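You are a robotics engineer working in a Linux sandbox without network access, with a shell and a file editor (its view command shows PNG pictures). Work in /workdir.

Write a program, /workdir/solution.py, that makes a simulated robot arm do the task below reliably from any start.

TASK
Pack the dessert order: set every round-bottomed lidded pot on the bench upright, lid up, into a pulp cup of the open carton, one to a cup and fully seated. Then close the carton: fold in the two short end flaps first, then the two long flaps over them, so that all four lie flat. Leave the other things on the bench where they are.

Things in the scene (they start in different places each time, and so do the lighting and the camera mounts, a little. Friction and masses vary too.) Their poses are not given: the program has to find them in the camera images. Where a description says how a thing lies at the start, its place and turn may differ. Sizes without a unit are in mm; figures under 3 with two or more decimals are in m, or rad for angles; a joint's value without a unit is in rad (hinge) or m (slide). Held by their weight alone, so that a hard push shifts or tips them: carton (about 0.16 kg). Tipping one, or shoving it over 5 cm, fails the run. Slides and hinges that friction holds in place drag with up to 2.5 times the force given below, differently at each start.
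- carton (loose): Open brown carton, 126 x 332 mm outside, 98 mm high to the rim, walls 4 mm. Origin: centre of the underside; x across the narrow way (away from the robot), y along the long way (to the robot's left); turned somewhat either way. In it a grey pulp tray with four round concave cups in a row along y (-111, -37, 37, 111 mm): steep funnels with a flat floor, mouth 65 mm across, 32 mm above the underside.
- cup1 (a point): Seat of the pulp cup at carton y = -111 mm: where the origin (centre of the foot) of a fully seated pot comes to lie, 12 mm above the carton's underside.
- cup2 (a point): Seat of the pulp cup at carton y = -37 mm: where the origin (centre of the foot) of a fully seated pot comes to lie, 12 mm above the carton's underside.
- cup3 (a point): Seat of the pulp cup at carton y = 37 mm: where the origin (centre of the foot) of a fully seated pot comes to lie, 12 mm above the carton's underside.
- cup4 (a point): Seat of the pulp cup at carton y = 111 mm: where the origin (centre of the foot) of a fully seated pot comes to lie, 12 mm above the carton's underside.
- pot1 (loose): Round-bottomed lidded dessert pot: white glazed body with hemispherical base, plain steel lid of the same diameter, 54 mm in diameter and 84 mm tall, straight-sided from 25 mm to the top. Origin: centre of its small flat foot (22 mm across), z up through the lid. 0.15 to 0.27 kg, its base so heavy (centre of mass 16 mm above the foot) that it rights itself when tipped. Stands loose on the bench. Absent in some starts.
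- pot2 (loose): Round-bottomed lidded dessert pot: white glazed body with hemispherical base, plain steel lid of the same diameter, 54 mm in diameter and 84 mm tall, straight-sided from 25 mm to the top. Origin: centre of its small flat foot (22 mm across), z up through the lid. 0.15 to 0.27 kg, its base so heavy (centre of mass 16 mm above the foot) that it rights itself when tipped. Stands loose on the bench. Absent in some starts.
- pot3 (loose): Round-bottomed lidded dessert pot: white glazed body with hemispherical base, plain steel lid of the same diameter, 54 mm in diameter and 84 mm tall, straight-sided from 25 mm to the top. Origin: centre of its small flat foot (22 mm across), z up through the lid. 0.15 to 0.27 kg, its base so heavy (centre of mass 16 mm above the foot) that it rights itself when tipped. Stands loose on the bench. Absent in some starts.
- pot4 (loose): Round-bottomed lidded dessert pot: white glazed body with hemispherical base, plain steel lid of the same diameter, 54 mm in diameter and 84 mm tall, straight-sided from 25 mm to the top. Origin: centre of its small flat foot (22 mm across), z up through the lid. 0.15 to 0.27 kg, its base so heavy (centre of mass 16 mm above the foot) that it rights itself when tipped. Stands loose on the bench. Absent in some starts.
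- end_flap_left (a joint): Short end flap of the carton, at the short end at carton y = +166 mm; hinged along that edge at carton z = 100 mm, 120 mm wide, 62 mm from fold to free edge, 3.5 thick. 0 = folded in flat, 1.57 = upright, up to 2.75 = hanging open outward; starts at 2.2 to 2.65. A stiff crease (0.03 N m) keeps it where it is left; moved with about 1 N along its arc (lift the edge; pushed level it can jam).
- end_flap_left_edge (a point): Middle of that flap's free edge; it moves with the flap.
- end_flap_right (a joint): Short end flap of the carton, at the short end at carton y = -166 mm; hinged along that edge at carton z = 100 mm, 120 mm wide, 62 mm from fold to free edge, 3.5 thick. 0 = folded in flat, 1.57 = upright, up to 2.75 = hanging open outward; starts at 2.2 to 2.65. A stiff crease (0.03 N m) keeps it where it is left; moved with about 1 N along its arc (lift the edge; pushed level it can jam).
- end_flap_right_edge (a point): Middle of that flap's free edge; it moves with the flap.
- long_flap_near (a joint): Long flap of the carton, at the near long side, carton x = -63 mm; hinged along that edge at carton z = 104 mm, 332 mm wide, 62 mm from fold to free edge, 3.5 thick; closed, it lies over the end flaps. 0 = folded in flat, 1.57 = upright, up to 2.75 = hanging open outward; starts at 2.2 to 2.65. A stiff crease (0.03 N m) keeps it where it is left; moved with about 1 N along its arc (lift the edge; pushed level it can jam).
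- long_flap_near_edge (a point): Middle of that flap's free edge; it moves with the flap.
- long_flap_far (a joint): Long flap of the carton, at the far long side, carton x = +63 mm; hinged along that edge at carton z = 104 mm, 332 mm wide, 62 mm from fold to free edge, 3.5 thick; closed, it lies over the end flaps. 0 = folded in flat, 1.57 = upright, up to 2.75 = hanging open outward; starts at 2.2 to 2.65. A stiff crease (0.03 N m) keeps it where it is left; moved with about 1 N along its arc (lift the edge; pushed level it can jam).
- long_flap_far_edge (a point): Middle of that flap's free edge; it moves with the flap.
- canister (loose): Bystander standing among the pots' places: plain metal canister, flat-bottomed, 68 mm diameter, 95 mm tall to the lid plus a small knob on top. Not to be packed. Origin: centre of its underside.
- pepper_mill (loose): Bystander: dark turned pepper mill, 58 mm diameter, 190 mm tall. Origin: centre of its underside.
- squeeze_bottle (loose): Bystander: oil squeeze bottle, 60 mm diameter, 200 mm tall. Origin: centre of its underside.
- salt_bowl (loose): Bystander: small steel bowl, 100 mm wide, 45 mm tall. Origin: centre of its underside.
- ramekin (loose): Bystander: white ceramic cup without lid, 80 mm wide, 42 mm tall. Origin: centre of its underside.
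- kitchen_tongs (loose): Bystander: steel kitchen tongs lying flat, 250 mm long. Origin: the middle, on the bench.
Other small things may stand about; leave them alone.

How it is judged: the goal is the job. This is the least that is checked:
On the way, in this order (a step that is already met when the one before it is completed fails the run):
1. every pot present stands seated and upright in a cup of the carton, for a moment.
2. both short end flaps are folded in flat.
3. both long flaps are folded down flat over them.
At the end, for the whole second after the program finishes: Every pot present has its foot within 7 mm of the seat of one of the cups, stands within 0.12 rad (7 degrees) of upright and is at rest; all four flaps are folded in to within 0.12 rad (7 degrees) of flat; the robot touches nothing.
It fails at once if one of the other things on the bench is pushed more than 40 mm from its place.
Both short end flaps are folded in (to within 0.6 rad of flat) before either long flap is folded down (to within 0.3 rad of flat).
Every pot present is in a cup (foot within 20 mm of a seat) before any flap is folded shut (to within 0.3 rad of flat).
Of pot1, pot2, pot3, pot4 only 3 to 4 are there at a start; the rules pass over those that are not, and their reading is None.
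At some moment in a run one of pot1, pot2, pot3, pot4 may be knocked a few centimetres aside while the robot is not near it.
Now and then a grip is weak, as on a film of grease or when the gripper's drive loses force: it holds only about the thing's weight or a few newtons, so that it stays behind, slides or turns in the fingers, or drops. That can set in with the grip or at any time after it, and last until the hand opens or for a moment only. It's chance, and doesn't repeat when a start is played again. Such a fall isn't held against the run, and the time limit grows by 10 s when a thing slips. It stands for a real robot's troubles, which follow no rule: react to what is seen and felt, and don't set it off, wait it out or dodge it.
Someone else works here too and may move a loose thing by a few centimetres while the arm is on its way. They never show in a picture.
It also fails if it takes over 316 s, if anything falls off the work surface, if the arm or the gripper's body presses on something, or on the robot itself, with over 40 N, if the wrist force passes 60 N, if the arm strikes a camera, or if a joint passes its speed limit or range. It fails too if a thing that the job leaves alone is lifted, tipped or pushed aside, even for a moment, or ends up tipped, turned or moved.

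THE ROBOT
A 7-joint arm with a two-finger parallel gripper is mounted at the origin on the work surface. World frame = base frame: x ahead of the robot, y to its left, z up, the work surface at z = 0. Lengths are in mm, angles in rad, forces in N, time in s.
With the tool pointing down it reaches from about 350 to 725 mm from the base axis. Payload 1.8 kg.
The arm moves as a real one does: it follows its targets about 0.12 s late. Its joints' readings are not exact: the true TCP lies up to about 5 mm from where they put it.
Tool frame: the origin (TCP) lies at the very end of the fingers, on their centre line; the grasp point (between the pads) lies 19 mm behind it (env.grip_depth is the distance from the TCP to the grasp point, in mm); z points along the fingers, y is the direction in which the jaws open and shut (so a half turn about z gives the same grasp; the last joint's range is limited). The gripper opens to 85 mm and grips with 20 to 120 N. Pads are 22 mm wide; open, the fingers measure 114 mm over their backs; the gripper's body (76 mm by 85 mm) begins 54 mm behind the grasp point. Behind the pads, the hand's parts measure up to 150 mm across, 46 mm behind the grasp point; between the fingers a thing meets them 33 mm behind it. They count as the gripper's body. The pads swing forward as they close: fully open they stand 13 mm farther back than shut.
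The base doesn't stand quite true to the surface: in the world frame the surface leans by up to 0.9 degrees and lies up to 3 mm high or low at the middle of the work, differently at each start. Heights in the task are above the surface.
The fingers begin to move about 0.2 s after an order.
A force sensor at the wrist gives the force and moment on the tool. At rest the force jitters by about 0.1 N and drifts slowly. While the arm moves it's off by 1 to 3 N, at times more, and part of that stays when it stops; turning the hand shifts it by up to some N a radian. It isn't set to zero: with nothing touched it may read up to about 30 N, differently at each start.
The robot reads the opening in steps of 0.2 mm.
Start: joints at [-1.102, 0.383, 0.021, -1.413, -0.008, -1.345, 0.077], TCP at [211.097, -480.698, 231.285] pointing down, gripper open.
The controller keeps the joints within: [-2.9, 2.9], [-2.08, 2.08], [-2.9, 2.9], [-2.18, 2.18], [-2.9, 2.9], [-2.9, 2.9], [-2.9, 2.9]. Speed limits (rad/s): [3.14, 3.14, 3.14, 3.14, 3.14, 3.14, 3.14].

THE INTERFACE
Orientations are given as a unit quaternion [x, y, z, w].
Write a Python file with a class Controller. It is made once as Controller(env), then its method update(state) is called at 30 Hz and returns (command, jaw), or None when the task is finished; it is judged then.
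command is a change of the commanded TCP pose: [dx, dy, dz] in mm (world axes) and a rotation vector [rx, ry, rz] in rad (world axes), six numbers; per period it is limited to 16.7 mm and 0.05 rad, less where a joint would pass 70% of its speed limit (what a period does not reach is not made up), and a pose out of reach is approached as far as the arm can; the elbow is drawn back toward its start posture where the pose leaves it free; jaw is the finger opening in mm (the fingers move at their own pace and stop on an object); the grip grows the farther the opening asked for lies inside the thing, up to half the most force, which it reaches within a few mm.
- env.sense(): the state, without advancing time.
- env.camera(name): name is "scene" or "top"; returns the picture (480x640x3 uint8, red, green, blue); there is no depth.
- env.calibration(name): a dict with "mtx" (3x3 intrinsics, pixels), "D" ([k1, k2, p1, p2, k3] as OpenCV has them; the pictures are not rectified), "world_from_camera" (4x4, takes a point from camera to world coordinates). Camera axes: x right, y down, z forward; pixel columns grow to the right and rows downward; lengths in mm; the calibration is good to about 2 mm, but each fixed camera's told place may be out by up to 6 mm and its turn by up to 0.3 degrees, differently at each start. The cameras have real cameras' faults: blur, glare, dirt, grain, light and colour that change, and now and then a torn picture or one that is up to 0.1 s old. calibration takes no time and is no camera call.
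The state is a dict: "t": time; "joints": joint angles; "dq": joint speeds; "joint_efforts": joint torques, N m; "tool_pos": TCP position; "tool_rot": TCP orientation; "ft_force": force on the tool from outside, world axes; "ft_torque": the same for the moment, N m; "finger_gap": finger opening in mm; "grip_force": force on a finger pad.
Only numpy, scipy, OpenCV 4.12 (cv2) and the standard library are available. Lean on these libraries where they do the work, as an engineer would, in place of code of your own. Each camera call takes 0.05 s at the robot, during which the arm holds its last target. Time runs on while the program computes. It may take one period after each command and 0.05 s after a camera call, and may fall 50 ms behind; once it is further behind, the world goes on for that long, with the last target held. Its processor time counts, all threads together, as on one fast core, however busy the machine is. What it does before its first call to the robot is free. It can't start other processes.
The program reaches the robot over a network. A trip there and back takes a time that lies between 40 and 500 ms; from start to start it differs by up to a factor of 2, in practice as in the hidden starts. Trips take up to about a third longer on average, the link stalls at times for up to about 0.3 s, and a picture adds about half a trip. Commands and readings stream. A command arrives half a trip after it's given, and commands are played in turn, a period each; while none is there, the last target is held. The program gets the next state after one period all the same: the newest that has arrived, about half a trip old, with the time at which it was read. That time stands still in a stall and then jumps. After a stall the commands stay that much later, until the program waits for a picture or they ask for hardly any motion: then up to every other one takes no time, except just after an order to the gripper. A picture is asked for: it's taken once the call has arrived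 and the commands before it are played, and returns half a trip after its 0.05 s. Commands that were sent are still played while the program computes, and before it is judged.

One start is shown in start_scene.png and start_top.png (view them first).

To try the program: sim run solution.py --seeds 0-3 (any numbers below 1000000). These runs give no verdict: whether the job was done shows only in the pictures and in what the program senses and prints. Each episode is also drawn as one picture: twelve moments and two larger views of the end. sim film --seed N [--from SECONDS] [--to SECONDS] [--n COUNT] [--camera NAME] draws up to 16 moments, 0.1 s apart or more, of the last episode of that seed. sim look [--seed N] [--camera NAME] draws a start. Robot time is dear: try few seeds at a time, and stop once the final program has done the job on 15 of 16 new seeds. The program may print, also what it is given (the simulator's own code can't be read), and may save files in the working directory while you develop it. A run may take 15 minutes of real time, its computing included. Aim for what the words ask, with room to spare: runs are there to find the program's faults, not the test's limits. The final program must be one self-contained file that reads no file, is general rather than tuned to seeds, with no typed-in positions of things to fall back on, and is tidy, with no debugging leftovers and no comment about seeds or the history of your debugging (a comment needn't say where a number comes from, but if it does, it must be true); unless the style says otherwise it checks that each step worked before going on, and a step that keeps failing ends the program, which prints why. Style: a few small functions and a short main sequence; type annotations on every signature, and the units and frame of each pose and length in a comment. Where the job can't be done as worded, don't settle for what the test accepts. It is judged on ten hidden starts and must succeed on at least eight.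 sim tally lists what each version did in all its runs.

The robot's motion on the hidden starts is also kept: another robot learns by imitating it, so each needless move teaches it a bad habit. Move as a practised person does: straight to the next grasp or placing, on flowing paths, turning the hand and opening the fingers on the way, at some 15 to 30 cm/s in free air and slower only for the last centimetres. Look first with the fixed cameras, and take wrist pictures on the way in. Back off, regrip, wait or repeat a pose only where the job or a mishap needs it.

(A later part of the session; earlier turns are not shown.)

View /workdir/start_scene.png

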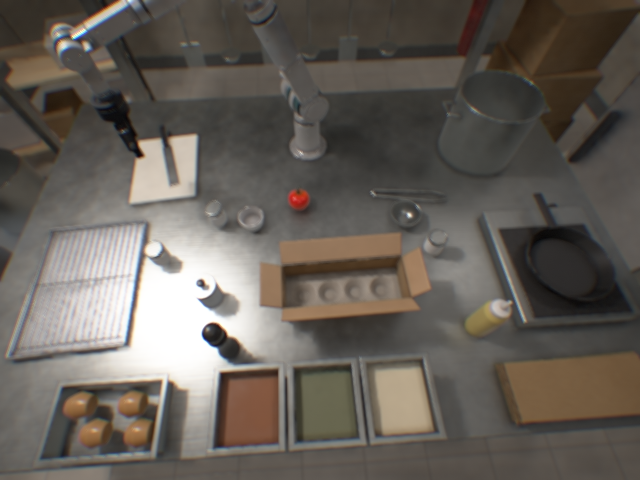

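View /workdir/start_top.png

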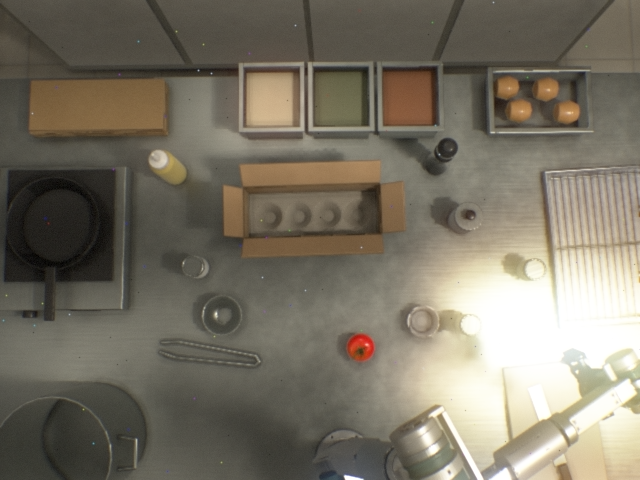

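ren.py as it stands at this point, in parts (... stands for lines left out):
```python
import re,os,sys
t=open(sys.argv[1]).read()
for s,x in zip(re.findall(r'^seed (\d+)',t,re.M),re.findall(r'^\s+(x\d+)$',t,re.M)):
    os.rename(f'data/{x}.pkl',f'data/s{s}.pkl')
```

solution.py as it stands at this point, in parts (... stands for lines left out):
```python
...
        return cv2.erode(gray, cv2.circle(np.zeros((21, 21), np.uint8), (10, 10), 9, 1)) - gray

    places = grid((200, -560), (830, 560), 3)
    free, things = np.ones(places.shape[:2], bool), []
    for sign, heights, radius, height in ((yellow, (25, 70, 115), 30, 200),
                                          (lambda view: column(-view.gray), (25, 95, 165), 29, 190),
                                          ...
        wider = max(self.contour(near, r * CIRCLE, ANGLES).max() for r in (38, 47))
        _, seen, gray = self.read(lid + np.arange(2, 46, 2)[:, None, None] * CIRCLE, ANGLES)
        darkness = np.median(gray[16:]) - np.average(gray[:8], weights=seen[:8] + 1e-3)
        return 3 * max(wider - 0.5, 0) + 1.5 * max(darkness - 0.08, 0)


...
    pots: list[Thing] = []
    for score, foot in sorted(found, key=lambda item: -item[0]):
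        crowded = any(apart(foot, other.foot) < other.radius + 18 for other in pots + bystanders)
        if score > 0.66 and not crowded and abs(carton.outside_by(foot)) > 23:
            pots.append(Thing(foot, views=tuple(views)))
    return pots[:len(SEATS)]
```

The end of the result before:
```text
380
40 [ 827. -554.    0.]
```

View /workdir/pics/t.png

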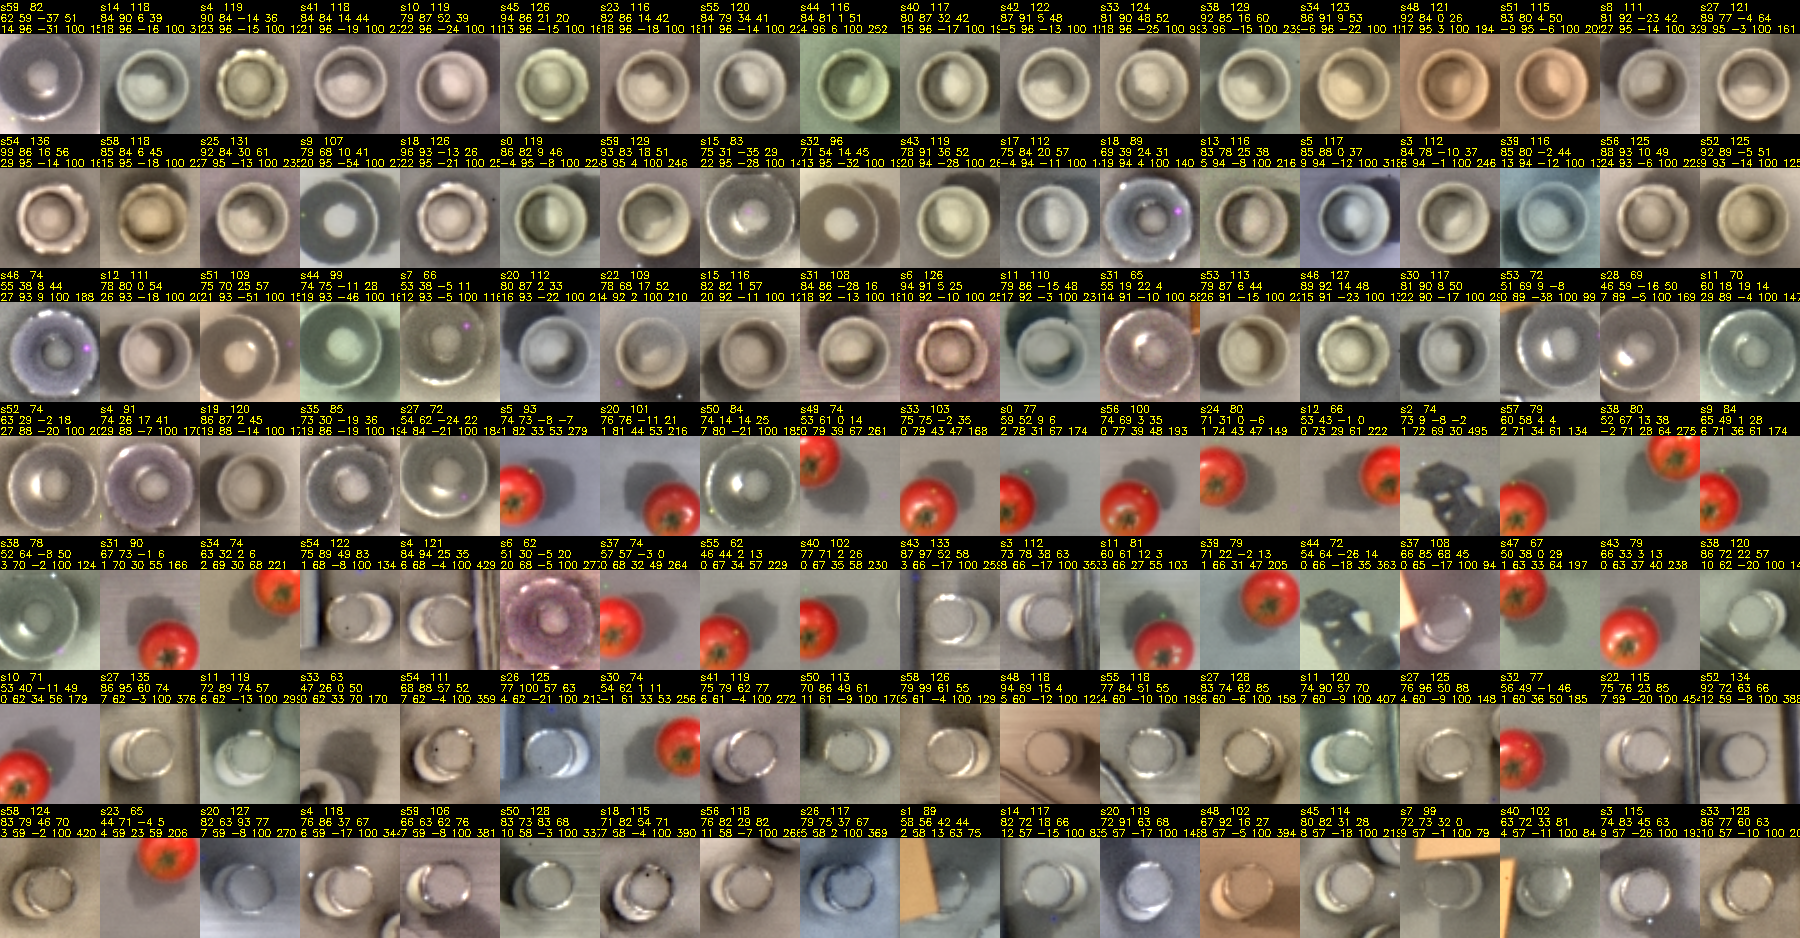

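```bash
cd /workdir; python3 - <<'E'
s=open('solution.py').read()
s=s.replace("3 * max(wider - 0.5, 0) + 1.5 * max(darkness - 0.08, 0)","4 * max(wider - 0.64, 0) + 2.5 * max(darkness - 0.13, 0)")
s=s.replace("score > 0.66 and","score > (0.72 if foot[2] == 0 else 0.85) and")
s=s.replace("free, things = np.ones(places.shape[:2], bool), []","free, things = apart(places, SHOULDER) < 900, []")
open('solution.py','w').write(s)
E
cat > hooks.py <<'E'

# ---- development hooks
import pickle, os, builtins, traceback
np.set_printoptions(precision=1, suppress=True, linewidth=200)
REC = dict(log=[], looks=[]); NOW = [0.0]
def print(*a): builtins.print('%.1f' % NOW[0], *a)
_ho = hand_offset
def hand_offset(view, pose, gap):
    r = _ho(view, pose, gap); REC.setdefault('hand', []).append((len(REC['looks']) - 1, view.camera.pos.copy(), pose.copy(), gap, r)); return r
_Base = Controller
class Controller(_Base):
    def look(self, *cams, frames=1):
        v = yield from super().look(*cams, frames=frames)
        REC['looks'].append(dict(t=self.arm.state['t'], pose=self.arm.pose.copy(), st=self.arm.state, carton=(self.carton.pos, self.carton.yaw, self.carton.angles), loose=[p.foot for p in self.loose], filled=set(self.filled), by=[(b.foot,b.radius,b.height) for b in self.bystanders], scene_pos=self.scene.pos.copy(), **{x.camera.name: x.rgb.astype(np.uint8) for x in v}))
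        return v
    def track_hand(self, view):
        super().track_hand(view); print('hand', self.offsets[-1][:2], 'bias', self.arm.bias[:2])
    def track_carton(self, views):
        b = self.carton; ok = super().track_carton(views); c = self.carton
        print('carton', ok, (c.pos - b.pos)[:2], 'dyaw %.3f' % (c.yaw - b.yaw), c.angles.round(2).tolist()); return ok
    def sort_pots(self, views):
        super().sort_pots(views); print('pots', [p.foot.round().tolist() for p in self.loose], self.filled, 'off', [round(float(apart(p.foot,self.carton.to_bench(SEATS)).min()),1) for p in FOUND[0] if p.foot[2]>0])
    def place(self):
        r = yield from super().place(); print('placed', r, 'z %.1f' % self.arm.position()[2], 'tilt %.1f' % self.arm.pose[4]); return r
    def fold(self, flap):
        r = yield from super().fold(flap); print('fold', flap, r, 'z %.1f' % self.arm.position()[2]); return r
    def update(self, state):
        NOW[0] = state['t']
        try: r = super().update(state)
        except Exception: print(traceback.format_exc()); r = None
        REC['log'].append(dict(state, pose=self.arm.pose.copy(), bias=self.arm.bias.copy(), jaw=self.arm.jaw))
        if r is None:
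            for c in ('top', 'scene'): REC['cal_' + c] = self.env.calibration(c); REC['end_' + c] = self.env.camera(c)
            name = 'x%d' % int(abs(REC['cal_top']['world_from_camera'][0, 3]) * 1000)
            pickle.dump(REC, open('runs/%s.pkl' % name, 'wb')); builtins.print(name)
        return r
FOUND=[[]]
_fp = find_pots
def find_pots(*a):
    FOUND[0] = _fp(*a); return FOUND[0]
E
mkdir -p runs; cat > go.sh <<'E'
cat solution.py hooks.py > dev.py; sim run dev.py --seeds $1 > last.log; cat last.log >> all.log
python3 - <<'F'
import re,os
for blk in re.split(r'(?m)^(?=seed \d+: )',open('last.log').read()):
    s=re.match(r'seed (\d+)',blk); x=re.search(r'(?m)^\s+(x\d+)$',blk)
    if s and x: os.rename(f'runs/{x[1]}.pkl',f'runs/r{s[1]}.pkl')
F
E
bash go.sh 0; cat last.log
```

```text
seed 0: ran (70.33 s, 0.92 s of it while the program computed)
  peaks (forces smoothed over 0.04 s; joint_speed as a share of its limit): {'wrist_N': 12.46, 'joint_speed': 0.38}; upsets: ['pot1 knocked at 49.5 s']
  printed:
    0.6 pots [[514.0, -280.0, 0.0], [431.0, -215.0, 0.0], [415.0, 382.0, 0.0], [428.0, -340.0, 0.0]] set() off []
    2.6 hand [-1.3 -4.2] bias [-1.3 -4.2]
    7.2 hand [1.  5.2] bias [-0.1  0.5]
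    7.2 carton True [-1.8  0. ] dyaw -0.004 [2.18, 2.64, 2.6, 2.32]
    9.5 placed True z 68.2 tilt 0.0
    11.8 hand [-5.5 -4.7] bias [-1.3 -4.2]
    16.2 hand [2.1 8. ] bias [1.  5.2]
    16.2 carton True [ 0.5 -0.1] dyaw 0.007 [2.16, 2.64, 2.58, 2.33]
    18.5 placed True z 71.8 tilt 0.0
    21.2 hand [ 0.4 -5.5] bias [ 0.4 -4.7]
    26.4 hand [3.7 7.3] bias [2.1 7.3]
    26.4 carton True [ 0.8 -1.3] dyaw 0.001 [2.18, 2.63, 2.57, 2.33]
    29.3 placed True z 74.0 tilt 0.0
    31.8 hand [ 2.3 11.6] bias [2.3 7.3]
    34.8 placed False z 113.5 tilt 0.0
    34.8 Lost the pot; looking for it.
    35.8 carton True [ 2.2 -0.1] dyaw 0.003 [2.21, 2.65, 2.61, 2.33]
    35.8 pots [[421.0, 379.0, 0.0]] {0, 1, 2} off [2.4, 3.9, 1.6]
    36.5 carton True [0.1 0.1] dyaw -0.001 [2.22, 2.65, 2.61, 2.33]
    36.5 pots [[421.0, 379.0, 0.0]] {0, 1, 2} off [3.8, 3.9, 1.7]
    38.1 hand [ 1.5 12.7] bias [ 2.3 11.6]
    42.9 hand [3.9 9.7] bias [ 2.3 11.6]
    42.9 carton True [-2.5 -0.5] dyaw 0.007 [2.17, 2.61, 2.61, 2.34]
    45.8 placed True z 64.1 tilt 0.0
    47.2 carton True [3.7 0.7] dyaw -0.016 [2.22, 2.63, 2.62, 2.35]
    47.2 pots [] {0, 1, 2, 3} off [3.9, 0.5, 1.8, 2.3]
    51.7 fold 0 True z 103.3
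    56.5 fold 1 True z 101.6
    59.3 carton True [-1.3 -2.2] dyaw 0.006 [0.0, -0.0, 2.61, 2.33]
    63.2 fold 2 True z 106.7
    67.5 fold 3 True z 106.4
    68.4 carton True [-1.3 -0.2] dyaw 0.010 [0.02, 0.0, -0.0, -0.0]
    68.4 Packed 4 pots and closed the carton.
    x382635
seed 0 drawn, picture: /workdir/pics/film_63_0.png
1 run
```

View /workdir/pics/film_63_0.png

```bash
cd /workdir; cat > t_log.py <<'E'
import pickle,sys,numpy as np
np.set_printoptions(precision=1,suppress=True,linewidth=200)
R=pickle.load(open(f'runs/r{sys.argv[1]}.pkl','rb')); a,b=map(float,sys.argv[2:4]); k=int(sys.argv[4]) if len(sys.argv)>4 else 2
for l in [l for l in R['log'] if a<=l['t']<=b][::k]: print('%.2f'%l['t'],l['pose'],l['tool_pos']+l['bias']-l['pose'][:3],l['ft_force'],'gap %.1f jaw %.0f grip %.1f dq %.3f'%(l['finger_gap'],l['jaw'],l['grip_force'],abs(l['dq']).max()))
E
python3 t_log.py 0 0 10 3; python3 t_log.py 0 33 35 2;  python3 t_log.py 0 47 52.3 3
cat > t_hand.py <<'E'
import pickle,sys
from solution import *
def cases(seeds):
    for s in seeds:
        R=pickle.load(open(f'runs/r{s}.pkl','rb'))
        for i,pos,pose,gap,r in R.get('hand',[]):
            cam=Camera('scene',R['cal_scene']); cam.pos=pos; L=R['looks'][i]
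            yield s,View(cam,L['scene'],[]),pose,gap,r,pose[:3]-L['st']['tool_pos']
if __name__=='__main__':
  T=[]
  for s,v,pose,gap,r,bias in cases(map(int,sys.argv[1:])):
    r=hand_offset(v,pose,gap); print(s,pose.round(1),(r+bias).round(1))
    o=v.camera.project(pose[:3]+60*UP)-60
    im=sample(v.rgb,o+grid((0,0),(120,120),1/3)[...,1::-1]); im=(255*(im/255)**.7).astype(np.uint8)
    m=fill([(v.camera.project(attitude(pose).apply(p)+pose[:3]+r)-o)*3 for p in hand_solids(gap)],(360,360))
    cv2.drawContours(im,cv2.findContours(m,cv2.RETR_LIST,cv2.CHAIN_APPROX_NONE)[0],-1,(0,255,0)); T.append(im)
  while len(T)%5: T.append(T[0]*0)
  cv2.imwrite('pics/t.png',np.vstack([np.hstack(T[i:i+5]) for i in range(0,min(len(T),25),5)])[...,::-1])
E
python3 t_hand.py 0
```

View /workdir/pics/t.png

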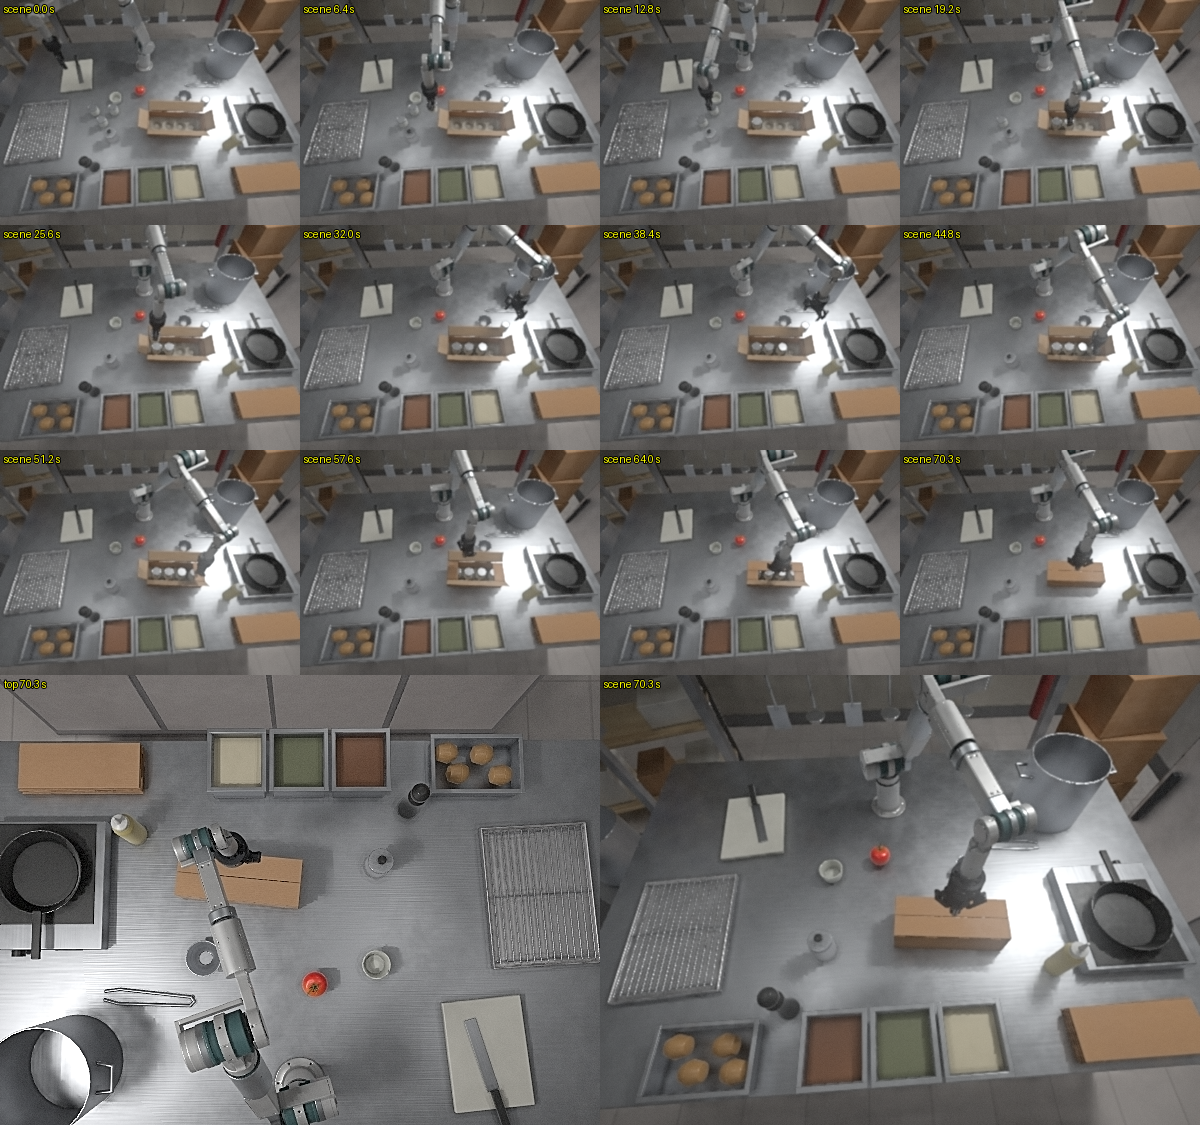

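```text
0.00 [ 217.5 -476.7  230.6   -1.1    0. ] [0. 0. 0.] [  3.2   6.1 -10.3] gap 85.4 jaw 82 grip 0.0 dq 0.019
0.07 [ 217.5 -476.8  230.6   -1.1    0. ] [-0.3 -0.2  0.1] [  3.2   6.1 -10.2] gap 85.4 jaw 82 grip 0.0 dq 0.003
0.60 [ 217.6 -476.7  230.6   -1.1    0. ] [-0.2 -0.2  0. ] [  2.8   5.9 -10.4] gap 82.1 jaw 82 grip 0.0 dq 0.005
1.20 [ 219.9 -475.2  230.    -1.2    0. ] [-2.4 -1.5  0.6] [  3.5   6.3 -10.6] gap 82.1 jaw 82 grip 0.0 dq 0.040
1.29 [ 229.8 -468.8  227.6   -1.2    0. ] [-14.2 -10.6   4.5] [  1.8   5.4 -10.1] gap 82.1 jaw 82 grip 0.0 dq 0.174
1.40 [ 248.5 -456.6  223.    -1.2    0. ] [-32.8 -23.1   9.1] [  3.1   6.9 -10.8] gap 82.1 jaw 82 grip 0.0 dq 0.291
1.50 [ 271.1 -441.8  217.5   -1.3    0. ] [-51.  -33.3  12.5] [  3.    7.3 -10.3] gap 82.1 jaw 82 grip 0.0 dq 0.655
1.60 [ 294.1 -426.9  211.8   -1.3    0. ] [-59.6 -38.9  14.3] [ 2.   6.7 -9.1] gap 82.1 jaw 82 grip 0.0 dq 0.948
1.70 [ 317.1 -411.9  206.2   -1.4    0. ] [-56.2 -38.1  14.4] [  2.4   5.5 -10.4] gap 82.1 jaw 82 grip 0.0 dq 1.022
1.80 [ 340.1 -396.9  200.6   -1.5    0. ] [-50.  -35.7  15.9] [  3.2   7.9 -10.5] gap 82.1 jaw 82 grip 0.0 dq 0.992
1.90 [ 363.1 -382.   194.9   -1.5    0. ] [-53.4 -36.4  17.2] [ 4.3  5.4 -9.9] gap 82.1 jaw 82 grip 0.0 dq 1.090
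2.00 [ 386.  -367.   189.3   -1.6    0. ] [-54.9 -37.5  17.3] [ 3.6  5.1 -9.4] gap 82.1 jaw 82 grip 0.0 dq 1.092
2.09 [ 407.3 -353.1  184.1   -1.6    0. ] [-55.8 -36.8  16.4] [  3.9   5.9 -10.2] gap 82.1 jaw 82 grip 0.0 dq 1.090
2.19 [ 421.9 -343.6  180.5   -1.7    0. ] [-48.4 -29.6  12.8] [  2.7   6.3 -11. ] gap 82.1 jaw 82 grip 0.0 dq 1.050
2.30 [ 427.4 -340.   179.2   -1.7    0. ] [-29.  -16.    8.4] [ 4.8  8.4 -8.8] gap 82.1 jaw 82 grip 0.0 dq 0.861
2.40 [ 428.1 -339.6  179.    -1.7    0. ] [-13.6  -7.4   4.7] [  4.8   5.7 -11.4] gap 81.9 jaw 82 grip 0.0 dq 0.497
2.50 [ 428.1 -339.6  179.    -1.7    0. ] [-6.5 -2.4  2.9] [  4.1   6.2 -10.9] gap 82.1 jaw 82 grip 0.0 dq 0.156
2.60 [ 428.1 -339.6  179.    -1.7    0. ] [-5.5 -2.9  2.2] [  3.8   5.3 -10.4] gap 82.1 jaw 82 grip 0.0 dq 0.051
2.86 [ 421.4 -346.9  179.6   -1.7    0. ] [-0.5 -0.6  0.5] [  3.8   5.4 -10.2] gap 82.1 jaw 82 grip 0.0 dq 0.008
2.96 [ 422.1 -346.1  174.9   -1.7    0. ] [-1.1 -1.   4.9] [  4.1   5.9 -10.2] gap 82.1 jaw 82 grip 0.0 dq 0.008
3.06 [ 423.9 -344.1  164.    -1.7    0. ] [-3.2 -3.5 15.3] [  4.1   5.7 -10. ] gap 82.1 jaw 82 grip 0.0 dq 0.017
3.16 [ 426.1 -341.7  149.1   -1.7    0. ] [-4.5 -6.5 27.3] [ 3.5  5.4 -9.9] gap 82.1 jaw 82 grip 0.0 dq 0.203
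3.26 [ 427.6 -340.2  133.4   -1.7    0. ] [-4.4 -7.  32.5] [ 4.9  5.9 -9.6] gap 82.1 jaw 82 grip 0.0 dq 0.299
3.36 [ 428.1 -339.6  117.5   -1.7    0. ] [-3.1 -4.9 33.7] [  4.    4.4 -10.7] gap 82.1 jaw 82 grip 0.0 dq 0.351
3.46 [ 428.1 -339.6  102.6   -1.7    0. ] [-0.5 -2.  33.1] [ 4.1  5.8 -9.9] gap 82.1 jaw 82 grip 0.0 dq 0.370
3.56 [ 428.1 -339.6   90.2   -1.7    0. ] [ 0.8 -0.6 29.6] [  4.9   3.9 -11.1] gap 81.9 jaw 82 grip 0.0 dq 0.371
3.66 [ 428.1 -339.6   80.3   -1.7    0. ] [ 0.6 -0.8 24.7] [  3.    5.2 -11.3] gap 82.1 jaw 82 grip 0.0 dq 0.324
3.76 [ 428.1 -339.6   71.2   -1.7    0. ] [ 0.7 -0.6 20.9] [ 4.7  5.5 -9.7] gap 81.9 jaw 82 grip 0.0 dq 0.271
3.85 [ 428.1 -339.6   62.7   -1.7    0. ] [ 0.1 -0.9 19.6] [  4.9   5.5 -10.1] gap 81.9 jaw 82 grip 0.0 dq 0.229
3.96 [ 428.1 -339.6   56.7   -1.7    0. ] [-0.3 -1.  15.5] [  3.7   6.4 -10.7] gap 82.1 jaw 82 grip 0.0 dq 0.208
4.06 [ 428.1 -339.6   54.3   -1.7    0. ] [-0.5 -0.8  9.3] [ 4.2  5.3 -9.5] gap 82.1 jaw 82 grip 0.0 dq 0.172
4.16 [ 428.1 -339.6   54.    -1.7   -0. ] [-0.7 -0.7  3.4] [  4.2   4.3 -10.9] gap 81.9 jaw 82 grip 0.0 dq 0.102
4.26 [ 428.1 -339.6   54.    -1.7   -0. ] [-0.8 -0.6  0.4] [  4.3   5.3 -10.1] gap 81.9 jaw 52 grip 0.0 dq 0.038
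4.35 [ 428.1 -339.6   54.    -1.7   -0. ] [-0.7 -0.8 -0.3] [  4.    5.5 -10.6] gap 82.1 jaw 52 grip 0.0 dq 0.011
4.46 [ 428.1 -339.6   54.    -1.7   -0. ] [-0.7 -0.8 -0.4] [  4.1   5.7 -10.5] gap 82.1 jaw 52 grip 0.0 dq 0.004
4.55 [ 428.1 -339.6   54.    -1.7   -0. ] [-0.7 -0.8 -0.4] [  4.1   5.8 -10.4] gap 70.7 jaw 52 grip 0.0 dq 0.003
4.66 [ 428.1 -339.6   54.    -1.7   -0. ] [-1.4 -0.7 -0.4] [  4.4   5.  -10. ] gap 55.2 jaw 52 grip 0.3 dq 0.119
4.75 [ 428.1 -339.6   55.2   -1.7    0. ] [-1.2 -1.  -1.3] [ 3.5  5.6 -7.3] gap 52.8 jaw 52 grip 43.4 dq 0.047
4.86 [ 428.1 -339.6   63.6   -1.7    0. ] [-1.2 -1.1 -9.7] [ 4.   5.6 -6.4] gap 52.8 jaw 52 grip 43.5 dq 0.021
4.96 [ 428.1 -339.6   83.2   -1.7    0. ] [ -1.1  -1.1 -29.3] [ 3.9  5.7 -6.4] gap 52.8 jaw 52 grip 43.5 dq 0.006
5.05 [ 428.4 -338.6  109.6   -1.7    0. ] [ -3.8   1.9 -53.2] [  4.2   5.9 -14.7] gap 52.8 jaw 52 grip 43.6 dq 0.441
5.15 [ 430.2 -332.9  135.4   -1.7    0. ] [ -6.5  -4.2 -61.9] [  0.9   4.6 -14.8] gap 52.8 jaw 52 grip 43.5 dq 0.379
5.26 [ 434.6 -319.2  156.4   -1.7    0. ] [ -9.8 -19.4 -55.9] [  4.3   3.9 -11.5] gap 52.8 jaw 52 grip 43.6 dq 0.580
5.36 [ 441.3 -298.3  170.3   -1.7    0. ] [-16.9 -38.5 -44.4] [  3.2   5.1 -11.3] gap 52.8 jaw 52 grip 43.5 dq 0.541
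5.46 [ 449.2 -273.5  178.3   -1.7    0. ] [-21.5 -52.2 -30.6] [  2.2   4.7 -10.5] gap 52.8 jaw 52 grip 43.5 dq 0.395
5.56 [ 457.5 -247.5  184.2   -1.7    0. ] [-21.4 -56.9 -21.5] [ 4.5  5.6 -9.4] gap 52.8 jaw 52 grip 43.5 dq 0.442
5.66 [ 465.9 -221.3  189.9   -1.7    0. ] [-20.2 -58.7 -16.2] [  4.3   6.1 -10.5] gap 52.8 jaw 52 grip 43.5 dq 0.507
5.76 [ 474.2 -195.2  195.6   -1.7    0. ] [-18.2 -59.1 -14.9] [  4.6   3.6 -11. ] gap 52.8 jaw 52 grip 43.5 dq 0.538
5.86 [ 482.5 -169.1  201.4   -1.7    0. ] [-17.8 -58.  -14.8] [  3.8   4.1 -11.9] gap 52.8 jaw 52 grip 43.5 dq 0.550
5.96 [ 490.9 -143.   207.    -1.7    0. ] [-17.1 -56.3 -14.9] [  5.9   6.4 -10.8] gap 52.8 jaw 52 grip 43.5 dq 0.557
6.05 [ 499.2 -116.8  211.7   -1.7    0. ] [-19.7 -59.5 -15.4] [  4.2   5.4 -11.2] gap 52.8 jaw 52 grip 43.5 dq 0.560
6.15 [507.7 -90.4 214.4  -1.7   0. ] [-21.6 -58.8 -13.7] [  2.7   6.3 -10.8] gap 52.8 jaw 52 grip 43.5 dq 0.562
6.25 [516.2 -63.8 215.1  -1.7   0. ] [-21.5 -59.7  -9.6] [  2.3   4.6 -11.1] gap 52.8 jaw 52 grip 43.5 dq 0.563
6.36 [524.7 -37.1 215.3  -1.7   0. ] [-20.7 -57.9  -5.1] [  3.5   5.2 -11.7] gap 52.8 jaw 52 grip 43.5 dq 0.561
6.46 [533.2 -10.4 215.5  -1.7   0. ] [-20.5 -58.2  -2.9] [  3.8   5.1 -12.6] gap 52.8 jaw 52 grip 43.5 dq 0.557
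6.56 [541.6  16.  215.7  -1.7   0. ] [-20.6 -58.   -2.5] [  1.    3.  -12.1] gap 52.8 jaw 52 grip 43.5 dq 0.546
6.66 [548.9  38.9 215.9  -1.7   0. ] [-19.4 -54.2  -2.5] [  6.6   5.4 -12. ] gap 52.8 jaw 52 grip 43.5 dq 0.528
6.76 [553.2  52.2 216.   -1.7   0. ] [-15.3 -41.1  -2.4] [  4.    5.  -11.2] gap 52.8 jaw 52 grip 43.5 dq 0.485
6.85 [554.4  56.  216.   -1.7   0. ] [ -9.9 -22.4  -2.5] [  6.    6.1 -10.1] gap 52.8 jaw 52 grip 43.5 dq 0.369
6.95 [554.5  56.2 216.   -1.7   0. ] [-5.4 -6.3 -2.5] [  3.8   7.  -11.3] gap 52.8 jaw 52 grip 43.5 dq 0.189
7.05 [554.5  56.2 216.   -1.7   0. ] [-2.5 -2.3 -1.6] [  4.1   5.4 -11.4] gap 52.8 jaw 52 grip 43.5 dq 0.092
7.16 [554.8  59.2 215.3  -1.7   0. ] [-0.6  1.1 -0.3] [  4.1   6.7 -11. ] gap 52.8 jaw 52 grip 43.5 dq 0.033
7.41 [554.7  59.1 213.7  -1.7   0. ] [0.  0.7 1.6] [  3.8   6.  -11.7] gap 52.8 jaw 52 grip 43.5 dq 0.025
7.51 [554.2  58.5 206.8  -1.7   0. ] [0.5 1.5 8.4] [  4.    5.8 -12. ] gap 52.8 jaw 52 grip 43.5 dq 0.029
7.61 [553.3  57.5 193.9  -1.7   0. ] [ 1.8  2.3 20.7] [  3.8   5.8 -11.8] gap 52.8 jaw 52 grip 43.5 dq 0.079
7.70 [552.6  56.7 178.2  -1.7   0. ] [ 4.4  2.8 31.3] [  4.8   6.5 -11.4] gap 52.8 jaw 52 grip 43.5 dq 0.235
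7.81 [552.3  56.4 162.2  -1.7   0. ] [ 2.6  2.6 33.2] [  4.7   6.8 -12.1] gap 52.8 jaw 52 grip 43.5 dq 0.356
7.91 [552.3  56.3 146.2  -1.7   0. ] [ 1.9  1.6 34. ] [  3.5   7.7 -10.2] gap 52.8 jaw 52 grip 43.5 dq 0.387
8.01 [552.3  56.3 130.2  -1.7   0. ] [ 1.6  1.2 34. ] [  3.3   4.8 -12.3] gap 52.8 jaw 52 grip 43.5 dq 0.385
8.11 [552.3  56.3 115.2  -1.7   0. ] [ 1.6  1.3 33. ] [  3.6   5.5 -10.7] gap 52.8 jaw 52 grip 43.5 dq 0.382
8.21 [552.3  56.3 102.7  -1.7   0. ] [ 1.6  1.2 29.6] [  2.2   6.9 -11.1] gap 52.8 jaw 52 grip 43.5 dq 0.364
8.31 [552.3  56.3  92.7  -1.7   0. ] [ 1.5  1.3 24.7] [  3.9   5.1 -12.2] gap 52.8 jaw 52 grip 43.5 dq 0.322
8.40 [552.3  56.3  83.9  -1.7   0. ] [ 1.4  1.3 21.8] [  4.1   5.3 -10.8] gap 52.8 jaw 52 grip 43.5 dq 0.268
8.51 [552.3  56.3  77.   -1.7   0. ] [ 0.9  1.2 17. ] [  3.5   7.3 -11.9] gap 52.8 jaw 52 grip 43.5 dq 0.221
8.61 [552.3  56.3  73.7  -1.7   0. ] [ 0.6  1.1 11.4] [  3.9   4.6 -13.2] gap 52.8 jaw 52 grip 43.5 dq 0.172
8.71 [552.3  56.3  73.   -1.7   0. ] [0.4 1.1 5.5] [  4.    4.8 -11.2] gap 52.8 jaw 52 grip 43.5 dq 0.119
8.80 [552.3  56.3  71.6  -1.7   0. ] [0.2 1.1 3.3] [  4.3   5.9 -12.3] gap 52.8 jaw 52 grip 43.5 dq 0.057
8.91 [552.3  56.3  69.5  -1.7   0. ] [0.2 1.1 4. ] [  3.9   5.5 -11.6] gap 52.8 jaw 52 grip 43.5 dq 0.027
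9.01 [552.3  56.3  68.2  -1.7   0. ] [0.2 1.  4. ] [  4.    5.7 -10.1] gap 52.8 jaw 52 grip 43.6 dq 0.053
9.10 [552.3  56.3  66.5  -1.7   0. ] [-1.3  1.7  4. ] [  3.2   6.1 -10.9] gap 52.8 jaw 52 grip 43.5 dq 0.034
9.21 [552.3  56.3  69.6  -1.7   0. ] [-1.1  2.3 -0.5] [ 1.8  6.5 -5.4] gap 52.8 jaw 66 grip 44.1 dq 0.031
9.31 [552.3  56.3  69.6  -1.7   0. ] [-0.9  2.3 -0.6] [-0.2  7.1  1.2] gap 52.8 jaw 66 grip 44.8 dq 0.018
9.41 [552.3  56.3  69.6  -1.7   0. ] [-0.9  2.2 -0.6] [0.8 7.3 0.2] gap 52.8 jaw 66 grip 44.8 dq 0.015
9.45 [552.3  56.3  69.6  -1.7   0. ] [-1.   2.2 -0.6] [ 1.7  7.4 -0.9] gap 52.8 jaw 66 grip 44.6 dq 0.014
9.60 [552.3  56.3  70.8  -1.7   0. ] [-0.1 -1.2 -2.1] [ 5.   4.3 -8.5] gap 65.9 jaw 66 grip 0.0 dq 0.056
9.70 [552.3  56.3  79.2  -1.7   0. ] [  0.4  -1.  -10.6] [  4.5   5.3 -10.3] gap 65.9 jaw 66 grip 0.0 dq 0.159
9.80 [551.8  55.4  98.2  -1.7   0. ] [ -0.4   1.1 -29.8] [  4.    5.8 -10.4] gap 65.9 jaw 66 grip 0.0 dq 0.099
9.91 [548.8  48.6 120.4  -1.7   0. ] [  1.3   9.4 -49.7] [  3.5   6.7 -12.4] gap 65.9 jaw 66 grip 0.0 dq 0.203
10.00 [541.7  32.7 137.4  -1.7   0. ] [  8.9  24.6 -55. ] [  4.1   7.3 -12. ] gap 65.9 jaw 66 grip 0.0 dq 0.364
33.02 [414.9 381.9  85.1  -1.1   0. ] [ 0.9  1.2 26.8] [  2.9   6.3 -10.7] gap 81.9 jaw 82 grip 0.0 dq 0.342
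33.09 [414.9 381.9  78.9  -1.1   0. ] [ 0.9  1.1 23.6] [  3.2   7.5 -10.4] gap 81.9 jaw 82 grip 0.0 dq 0.307
33.15 [414.9 381.9  72.8  -1.1   0. ] [ 0.9  1.1 22.2] [  5.1   6.9 -11. ] gap 81.9 jaw 82 grip 0.0 dq 0.274
33.23 [414.9 381.9  66.9  -1.1   0. ] [ 0.7  0.8 19.6] [  5.    6.8 -11. ] gap 81.9 jaw 82 grip 0.0 dq 0.235
33.29 [414.9 381.9  61.6  -1.1   0. ] [ 0.6  0.7 18.3] [ 3.8  7.9 -9.7] gap 81.9 jaw 82 grip 0.0 dq 0.217
33.35 [414.9 381.9  57.6  -1.1   0. ] [ 0.5  0.5 16.9] [ 4.6  5.2 -9.7] gap 81.9 jaw 82 grip 0.0 dq 0.206
33.42 [414.9 381.9  55.2  -1.1   0. ] [ 0.3  0.4 12.6] [ 2.9  6.  -9.7] gap 81.9 jaw 82 grip 0.0 dq 0.185
33.49 [414.9 381.9  54.2  -1.1   0. ] [0.2 0.2 8.3] [  3.1   7.4 -10.2] gap 81.9 jaw 82 grip 0.0 dq 0.153
33.55 [414.9 381.9  54.   -1.1   0. ] [0.1 0.2 4.9] [  2.9   5.7 -10.1] gap 81.9 jaw 82 grip 0.0 dq 0.113
33.62 [414.9 381.9  54.   -1.1  -0. ] [0.  0.1 1.9] [  3.6   6.8 -10.4] gap 81.9 jaw 52 grip 0.0 dq 0.062
33.69 [414.9 381.9  54.   -1.1  -0. ] [0.1 0.1 0.7] [  3.3   6.4 -10.3] gap 81.9 jaw 52 grip 0.0 dq 0.029
33.76 [414.9 381.9  54.   -1.1  -0. ] [0.2 0.1 0.3] [  3.3   6.2 -10.4] gap 81.9 jaw 52 grip 0.0 dq 0.024
33.83 [414.9 381.9  54.   -1.1  -0. ] [0.1 0.1 0.2] [ 3.5  6.2 -9.9] gap 81.9 jaw 52 grip 0.0 dq 0.024
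33.89 [414.9 381.9  54.   -1.1  -0. ] [0.  0.  0.1] [ 3.2  6.  -9.7] gap 81.4 jaw 52 grip 0.0 dq 0.020
33.96 [414.9 381.9  54.   -1.1  -0. ] [-0.1 -0.1 -0. ] [  3.1   6.1 -10. ] gap 73.0 jaw 52 grip 0.0 dq 0.021
34.02 [414.9 381.9  54.   -1.1  -0. ] [-0.2 -0.2 -0.1] [ 3.   6.  -9.9] gap 63.7 jaw 52 grip 0.0 dq 0.020
34.09 [414.9 381.9  54.1  -1.1   0. ] [-0.8 -0.6 -0.3] [ 2.9  6.  -8.5] gap 53.9 jaw 52 grip 1.2 dq 0.124
34.16 [414.9 381.9  55.2  -1.1   0. ] [-0.3 -0.7 -1.2] [ 2.8  6.  -6. ] gap 52.8 jaw 52 grip 43.4 dq 0.044
34.23 [414.9 381.9  59.6  -1.1   0. ] [-0.4 -0.7 -5.5] [ 3.   5.9 -7.9] gap 52.8 jaw 52 grip 43.5 dq 0.022
34.28 [414.9 381.9  68.9  -1.1   0. ] [ -0.3  -0.7 -14.9] [ 2.9  6.2 -7.4] gap 52.8 jaw 52 grip 43.5 dq 0.017
34.36 [414.9 381.9  83.2  -1.1   0. ] [ -0.4  -0.7 -29.1] [  4.3   6.8 -10.4] gap 52.8 jaw 52 grip 43.5 dq 0.088
34.39 [414.9 381.9 100.7  -1.1   0. ] [ -1.4  -1.2 -46.3] [  2.9   5.7 -13.5] gap 52.8 jaw 52 grip 43.6 dq 0.206
34.39 [415.1 381.8 119.3  -1.1   0. ] [ -1.6  -1.1 -64.9] [  2.9   5.7 -13.5] gap 52.8 jaw 52 grip 43.6 dq 0.206
34.56 [415.6 381.4 138.   -1.1   0. ] [ -2.4  -1.3 -63.3] [ 1.1  6.8 -9.7] gap 52.8 jaw 52 grip 43.6 dq 0.128
34.62 [416.4 380.9 156.6  -1.1   0. ] [ -1.1   0.9 -77.3] [  3.4   6.9 -11.3] gap 52.8 jaw 52 grip 43.6 dq 0.104
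34.69 [417.5 380.2 175.2  -1.2   0. ] [ -4.8   1.1 -91.9] [  2.4   5.6 -14.5] gap 52.8 jaw 52 grip 43.6 dq 0.370
34.76 [419.5 378.9 192.9  -1.2   0. ] [ -7.9   1.4 -97.1] [  4.6   6.6 -11.9] gap 52.8 jaw 52 grip 43.6 dq 0.587
34.83 [421.3 377.7 201.   -1.2   0. ] [ -7.8   1.5 -87.5] [  3.    7.5 -10.2] gap 52.3 jaw 66 grip 0.0 dq 0.566
34.88 [421.3 378.9 201.   -1.2   0. ] [ -5.9   1.5 -70.8] [ 2.4  9.2 -8.6] gap 52.0 jaw 66 grip 0.0 dq 0.528
34.96 [421.3 383.3 201.   -1.2   0. ] [ -4.4  -2.9 -49.7] [  2.5   4.4 -10.2] gap 52.0 jaw 66 grip 0.0 dq 0.668
47.01 [584.7 385.  175.2  -1.7   0. ] [-2.7 -7.3  2.3] [  2.1   7.9 -11.5] gap 65.9 jaw 66 grip 0.0 dq 0.386
47.11 [584.7 385.  175.2  -1.7   0. ] [-0.1 -3.   2.6] [ 3.5  6.  -9.7] gap 65.9 jaw 66 grip 0.0 dq 0.148
47.21 [584.7 384.5 175.3  -1.7   0. ] [ 0.8 -1.8  2.1] [  4.4   5.9 -11.1] gap 65.9 jaw 0 grip 0.0 dq 0.039
47.90 [584.7 384.5 175.3  -1.7   0. ] [-0.2  0.3 -0.2] [  4.1   5.7 -10.3] gap 65.9 jaw 0 grip 0.0 dq 0.003
48.00 [584.7 384.5 175.3  -1.7   0. ] [-0.2  0.4 -0.2] [  3.9   5.7 -10.1] gap 65.9 jaw 0 grip 0.0 dq 0.003
48.09 [584.7 384.5 175.3  -1.7   0. ] [-0.2  0.5 -0.2] [  4.1   5.7 -10.4] gap 62.6 jaw 0 grip 0.0 dq 0.005
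48.20 [584.7 384.5 175.3  -1.7   0. ] [-0.3  0.7 -0.2] [  4.1   5.6 -10.2] gap 46.7 jaw 0 grip 0.0 dq 0.005
48.30 [584.8 384.6 175.1  -1.7   0. ] [-0.5  0.8 -0. ] [  3.9   5.6 -10.1] gap 31.5 jaw 0 grip 0.0 dq 0.006
48.40 [586.2 385.2 172.6  -1.7   0. ] [-1.9  0.3  2.4] [  4.1   5.8 -10.3] gap 16.5 jaw 0 grip 0.0 dq 0.006
48.49 [589.  386.6 164.4  -1.7   0. ] [-4.7 -0.9 10.6] [ 3.8  5.8 -9.8] gap 2.7 jaw 0 grip 0.0 dq 0.011
48.60 [591.4 387.7 150.8  -1.7   0. ] [-6.4 -1.7 21.7] [ 3.6  4.4 -9.2] gap 0.0 jaw 0 grip 0.0 dq 0.076
48.70 [592.  388.  135.7  -1.7   0. ] [-4.1 -0.5 29.5] [  3.9   4.3 -10.2] gap 0.0 jaw 0 grip 0.0 dq 0.182
48.79 [592.  388.  124.2  -1.7   0. ] [-0.1  1.6 31.1] [  3.3   5.9 -10.6] gap 0.0 jaw 0 grip 0.0 dq 0.264
48.90 [592.  388.  119.1  -1.7   0. ] [ 0.1  2.6 19.7] [  4.4   5.2 -10.9] gap 0.0 jaw 0 grip 0.0 dq 0.300
49.00 [592.  388.  118.3  -1.7   0. ] [0.1 2.1 8.6] [ 5.4  3.4 -9.9] gap 0.0 jaw 0 grip 0.0 dq 0.200
49.10 [592.  387.9 118.3  -1.7   0. ] [-0.2  2.   2.3] [  4.5   5.4 -10.6] gap 0.0 jaw 0 grip 0.1 dq 0.083
49.19 [591.9 386.6 119.4  -1.7   0. ] [-0.1  3.2 -0.3] [ 3.7  6.6 -9.7] gap 0.0 jaw 0 grip 0.3 dq 0.025
49.30 [591.5 382.7 122.7  -1.7   0. ] [ 0.2  7.  -4.1] [ 4.5  7.1 -8.6] gap 0.0 jaw 0 grip 0.6 dq 0.013
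49.40 [590.8 376.5 127.8  -1.7   0. ] [ 0.5 13.1 -9.9] [ 5.6  8.5 -7.1] gap -0.0 jaw 0 grip 1.6 dq 0.041
49.50 [590.1 369.5 133.4  -1.7   0. ] [ -0.5  17.8 -14.3] [ 4.4  8.5 -8.4] gap 0.0 jaw 0 grip 1.5 dq 0.109
49.59 [589.3 362.2 138.6  -1.7   0. ] [ -0.8  18.5 -15.2] [ 2.9 10.3 -8.5] gap 0.0 jaw 0 grip 0.8 dq 0.279
49.70 [588.5 354.5 143.   -1.7   0. ] [  1.2  15.4 -13.1] [  3.8   5.6 -10.1] gap -0.0 jaw 0 grip 0.5 dq 0.160
49.80 [587.7 346.3 146.   -1.7   0. ] [ 2.4 15.4 -9.7] [  4.7   6.1 -11.1] gap 0.0 jaw 0 grip 0.5 dq 0.157
49.90 [586.8 337.7 146.9  -1.7   0. ] [ 2.1 16.8 -5.4] [  4.3   7.7 -11.3] gap 0.0 jaw 0 grip 0.5 dq 0.167
50.00 [585.9 329.1 145.5  -1.7   0. ] [ 1.4 18.5 -0.7] [  5.    7.7 -11.8] gap 0.0 jaw 0 grip 0.7 dq 0.201
50.09 [585.  320.8 142.3  -1.7   0. ] [ 1.3 19.6  3.8] [  5.6   8.6 -11.8] gap 0.0 jaw 0 grip 0.7 dq 0.237
50.20 [584.2 313.3 137.7  -1.7   0. ] [ 1.2 17.8  7.7] [  3.6   8.  -10.7] gap 0.0 jaw 0 grip 0.7 dq 0.261
50.30 [583.5 306.8 131.7  -1.7   0. ] [ 1.2 15.9 10.9] [  4.8   7.2 -11.1] gap 0.0 jaw 0 grip 0.6 dq 0.268
50.40 [583.  301.6 124.6  -1.7   0. ] [ 1.2 13.4 13.7] [  4.8   7.2 -10.3] gap 0.0 jaw 0 grip 0.6 dq 0.261
50.50 [582.6 297.7 117.2  -1.7   0. ] [ 1.  10.5 15.4] [  3.6   7.4 -10.3] gap -0.0 jaw 0 grip 0.6 dq 0.245
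50.59 [582.3 295.5 111.5  -1.7   0. ] [ 0.8  7.5 14.8] [ 3.8  7.6 -9.2] gap -0.0 jaw 0 grip 0.6 dq 0.225
50.70 [582.3 294.7 109.   -1.7   0. ] [0.6 3.4 9.7] [ 4.   7.7 -9.2] gap 0.0 jaw 0 grip 0.6 dq 0.181
50.73 [582.3 294.6 108.7  -1.7   0. ] [0.6 2.4 8.2] [ 4.2  7.7 -8.6] gap 0.0 jaw 0 grip 0.6 dq 0.161
50.90 [582.3 294.6 108.   -1.7   0. ] [0.5 0.1 3.9] [ 3.4  7.  -9.7] gap -0.0 jaw 0 grip 0.5 dq 0.038
51.00 [582.3 294.6 107.3  -1.7   0. ] [0.5 0.1 4. ] [ 4.1  6.8 -9.3] gap 0.0 jaw 0 grip 0.5 dq 0.014
51.10 [582.3 294.6 106.5  -1.7   0. ] [ 0.5 -0.1  4. ] [ 3.5  6.6 -9.5] gap 0.0 jaw 0 grip 0.5 dq 0.020
51.20 [582.3 294.6 104.8  -1.7   0. ] [ 0.4 -0.3  4. ] [ 4.4  6.4 -9.1] gap -0.0 jaw 0 grip 0.5 dq 0.014
51.30 [582.3 294.6 103.6  -1.7   0. ] [ 0.4 -0.5  4. ] [ 4.2  6.4 -8.2] gap -0.0 jaw 0 grip 0.5 dq 0.022
51.40 [582.3 294.6 101.8  -1.7   0. ] [ 0.4 -0.6  4. ] [ 4.   6.1 -9.1] gap -0.0 jaw 0 grip 0.5 dq 0.030
51.50 [582.3 294.6 100.3  -1.7   0. ] [ 0.3 -0.6  4. ] [ 4.1  6.5 -9.2] gap 0.0 jaw 0 grip 0.6 dq 0.029
51.59 [582.3 294.6  99.5  -1.7   0. ] [ 0.3 -0.7  4. ] [ 4.   6.2 -6.3] gap -0.0 jaw 0 grip 1.8 dq 0.012
51.70 [582.3 294.6 103.8  -1.7   0. ] [ 0.4 -0.7 -0.5] [ 3.4  6.3 -1.4] gap 0.0 jaw 0 grip 4.3 dq 0.007
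51.80 [582.2 293.8 108.3  -1.7   0. ] [ 0.4  0.1 -5. ] [ 3.6  6.4 -0.8] gap 0.0 jaw 0 grip 4.6 dq 0.004
51.90 [581.4 286.8 117.8  -1.7   0. ] [  1.2   7.1 -14.5] [ 3.5  6.5 -1. ] gap 0.0 jaw 0 grip 4.6 dq 0.005
52.00 [579.5 268.8 126.5  -1.7   0. ] [  1.6  24.  -22.8] [ 5.4  5.9 -9.9] gap 0.0 jaw 0 grip 0.2 dq 0.250
52.09 [576.8 243.  130.7  -1.7   0. ] [  1.8  44.4 -20.5] [  2.5   7.1 -10.9] gap 0.0 jaw 0 grip 0.0 dq 0.217
52.20 [573.9 215.3 133.2  -1.7   0. ] [  5.4  57.2 -10.9] [  4.1   8.3 -10.3] gap 0.0 jaw 0 grip 0.0 dq 0.321
52.30 [571.  187.5 135.7  -1.7   0. ] [ 6.3 59.1 -7.3] [ 4.   5.3 -9. ] gap 0.0 jaw 0 grip 0.0 dq 0.431
0 [ 422.5 -342.8  180.3   -1.7    0. ] [-1.3 -4.2  0. ]
0 [553.6  54.5 215.3  -1.7   0. ] [1.  5.2 0. ]
0 [ 431.7 -212.9  179.1   -1.5    0. ] [-5.5 -4.7  0. ]
0 [559.5 128.1 215.9  -1.7   0. ] [2.1 8.  0. ]
0 [ 514.7 -278.5  179.4   -1.8    0. ] [ 0.4 -5.5  0. ]
0 [566.9 202.8 215.7  -1.7   0. ] [3.7 7.3 0. ]
0 [414.9 382.  179.   -1.1   0. ] [ 2.3 11.6  0. ]
0 [422.4 378.2 178.9  -1.    0. ] [ 1.5 12.7  0. ]
0 [576.8 276.6 216.2  -1.7   0. ] [3.9 9.7 0. ]
```

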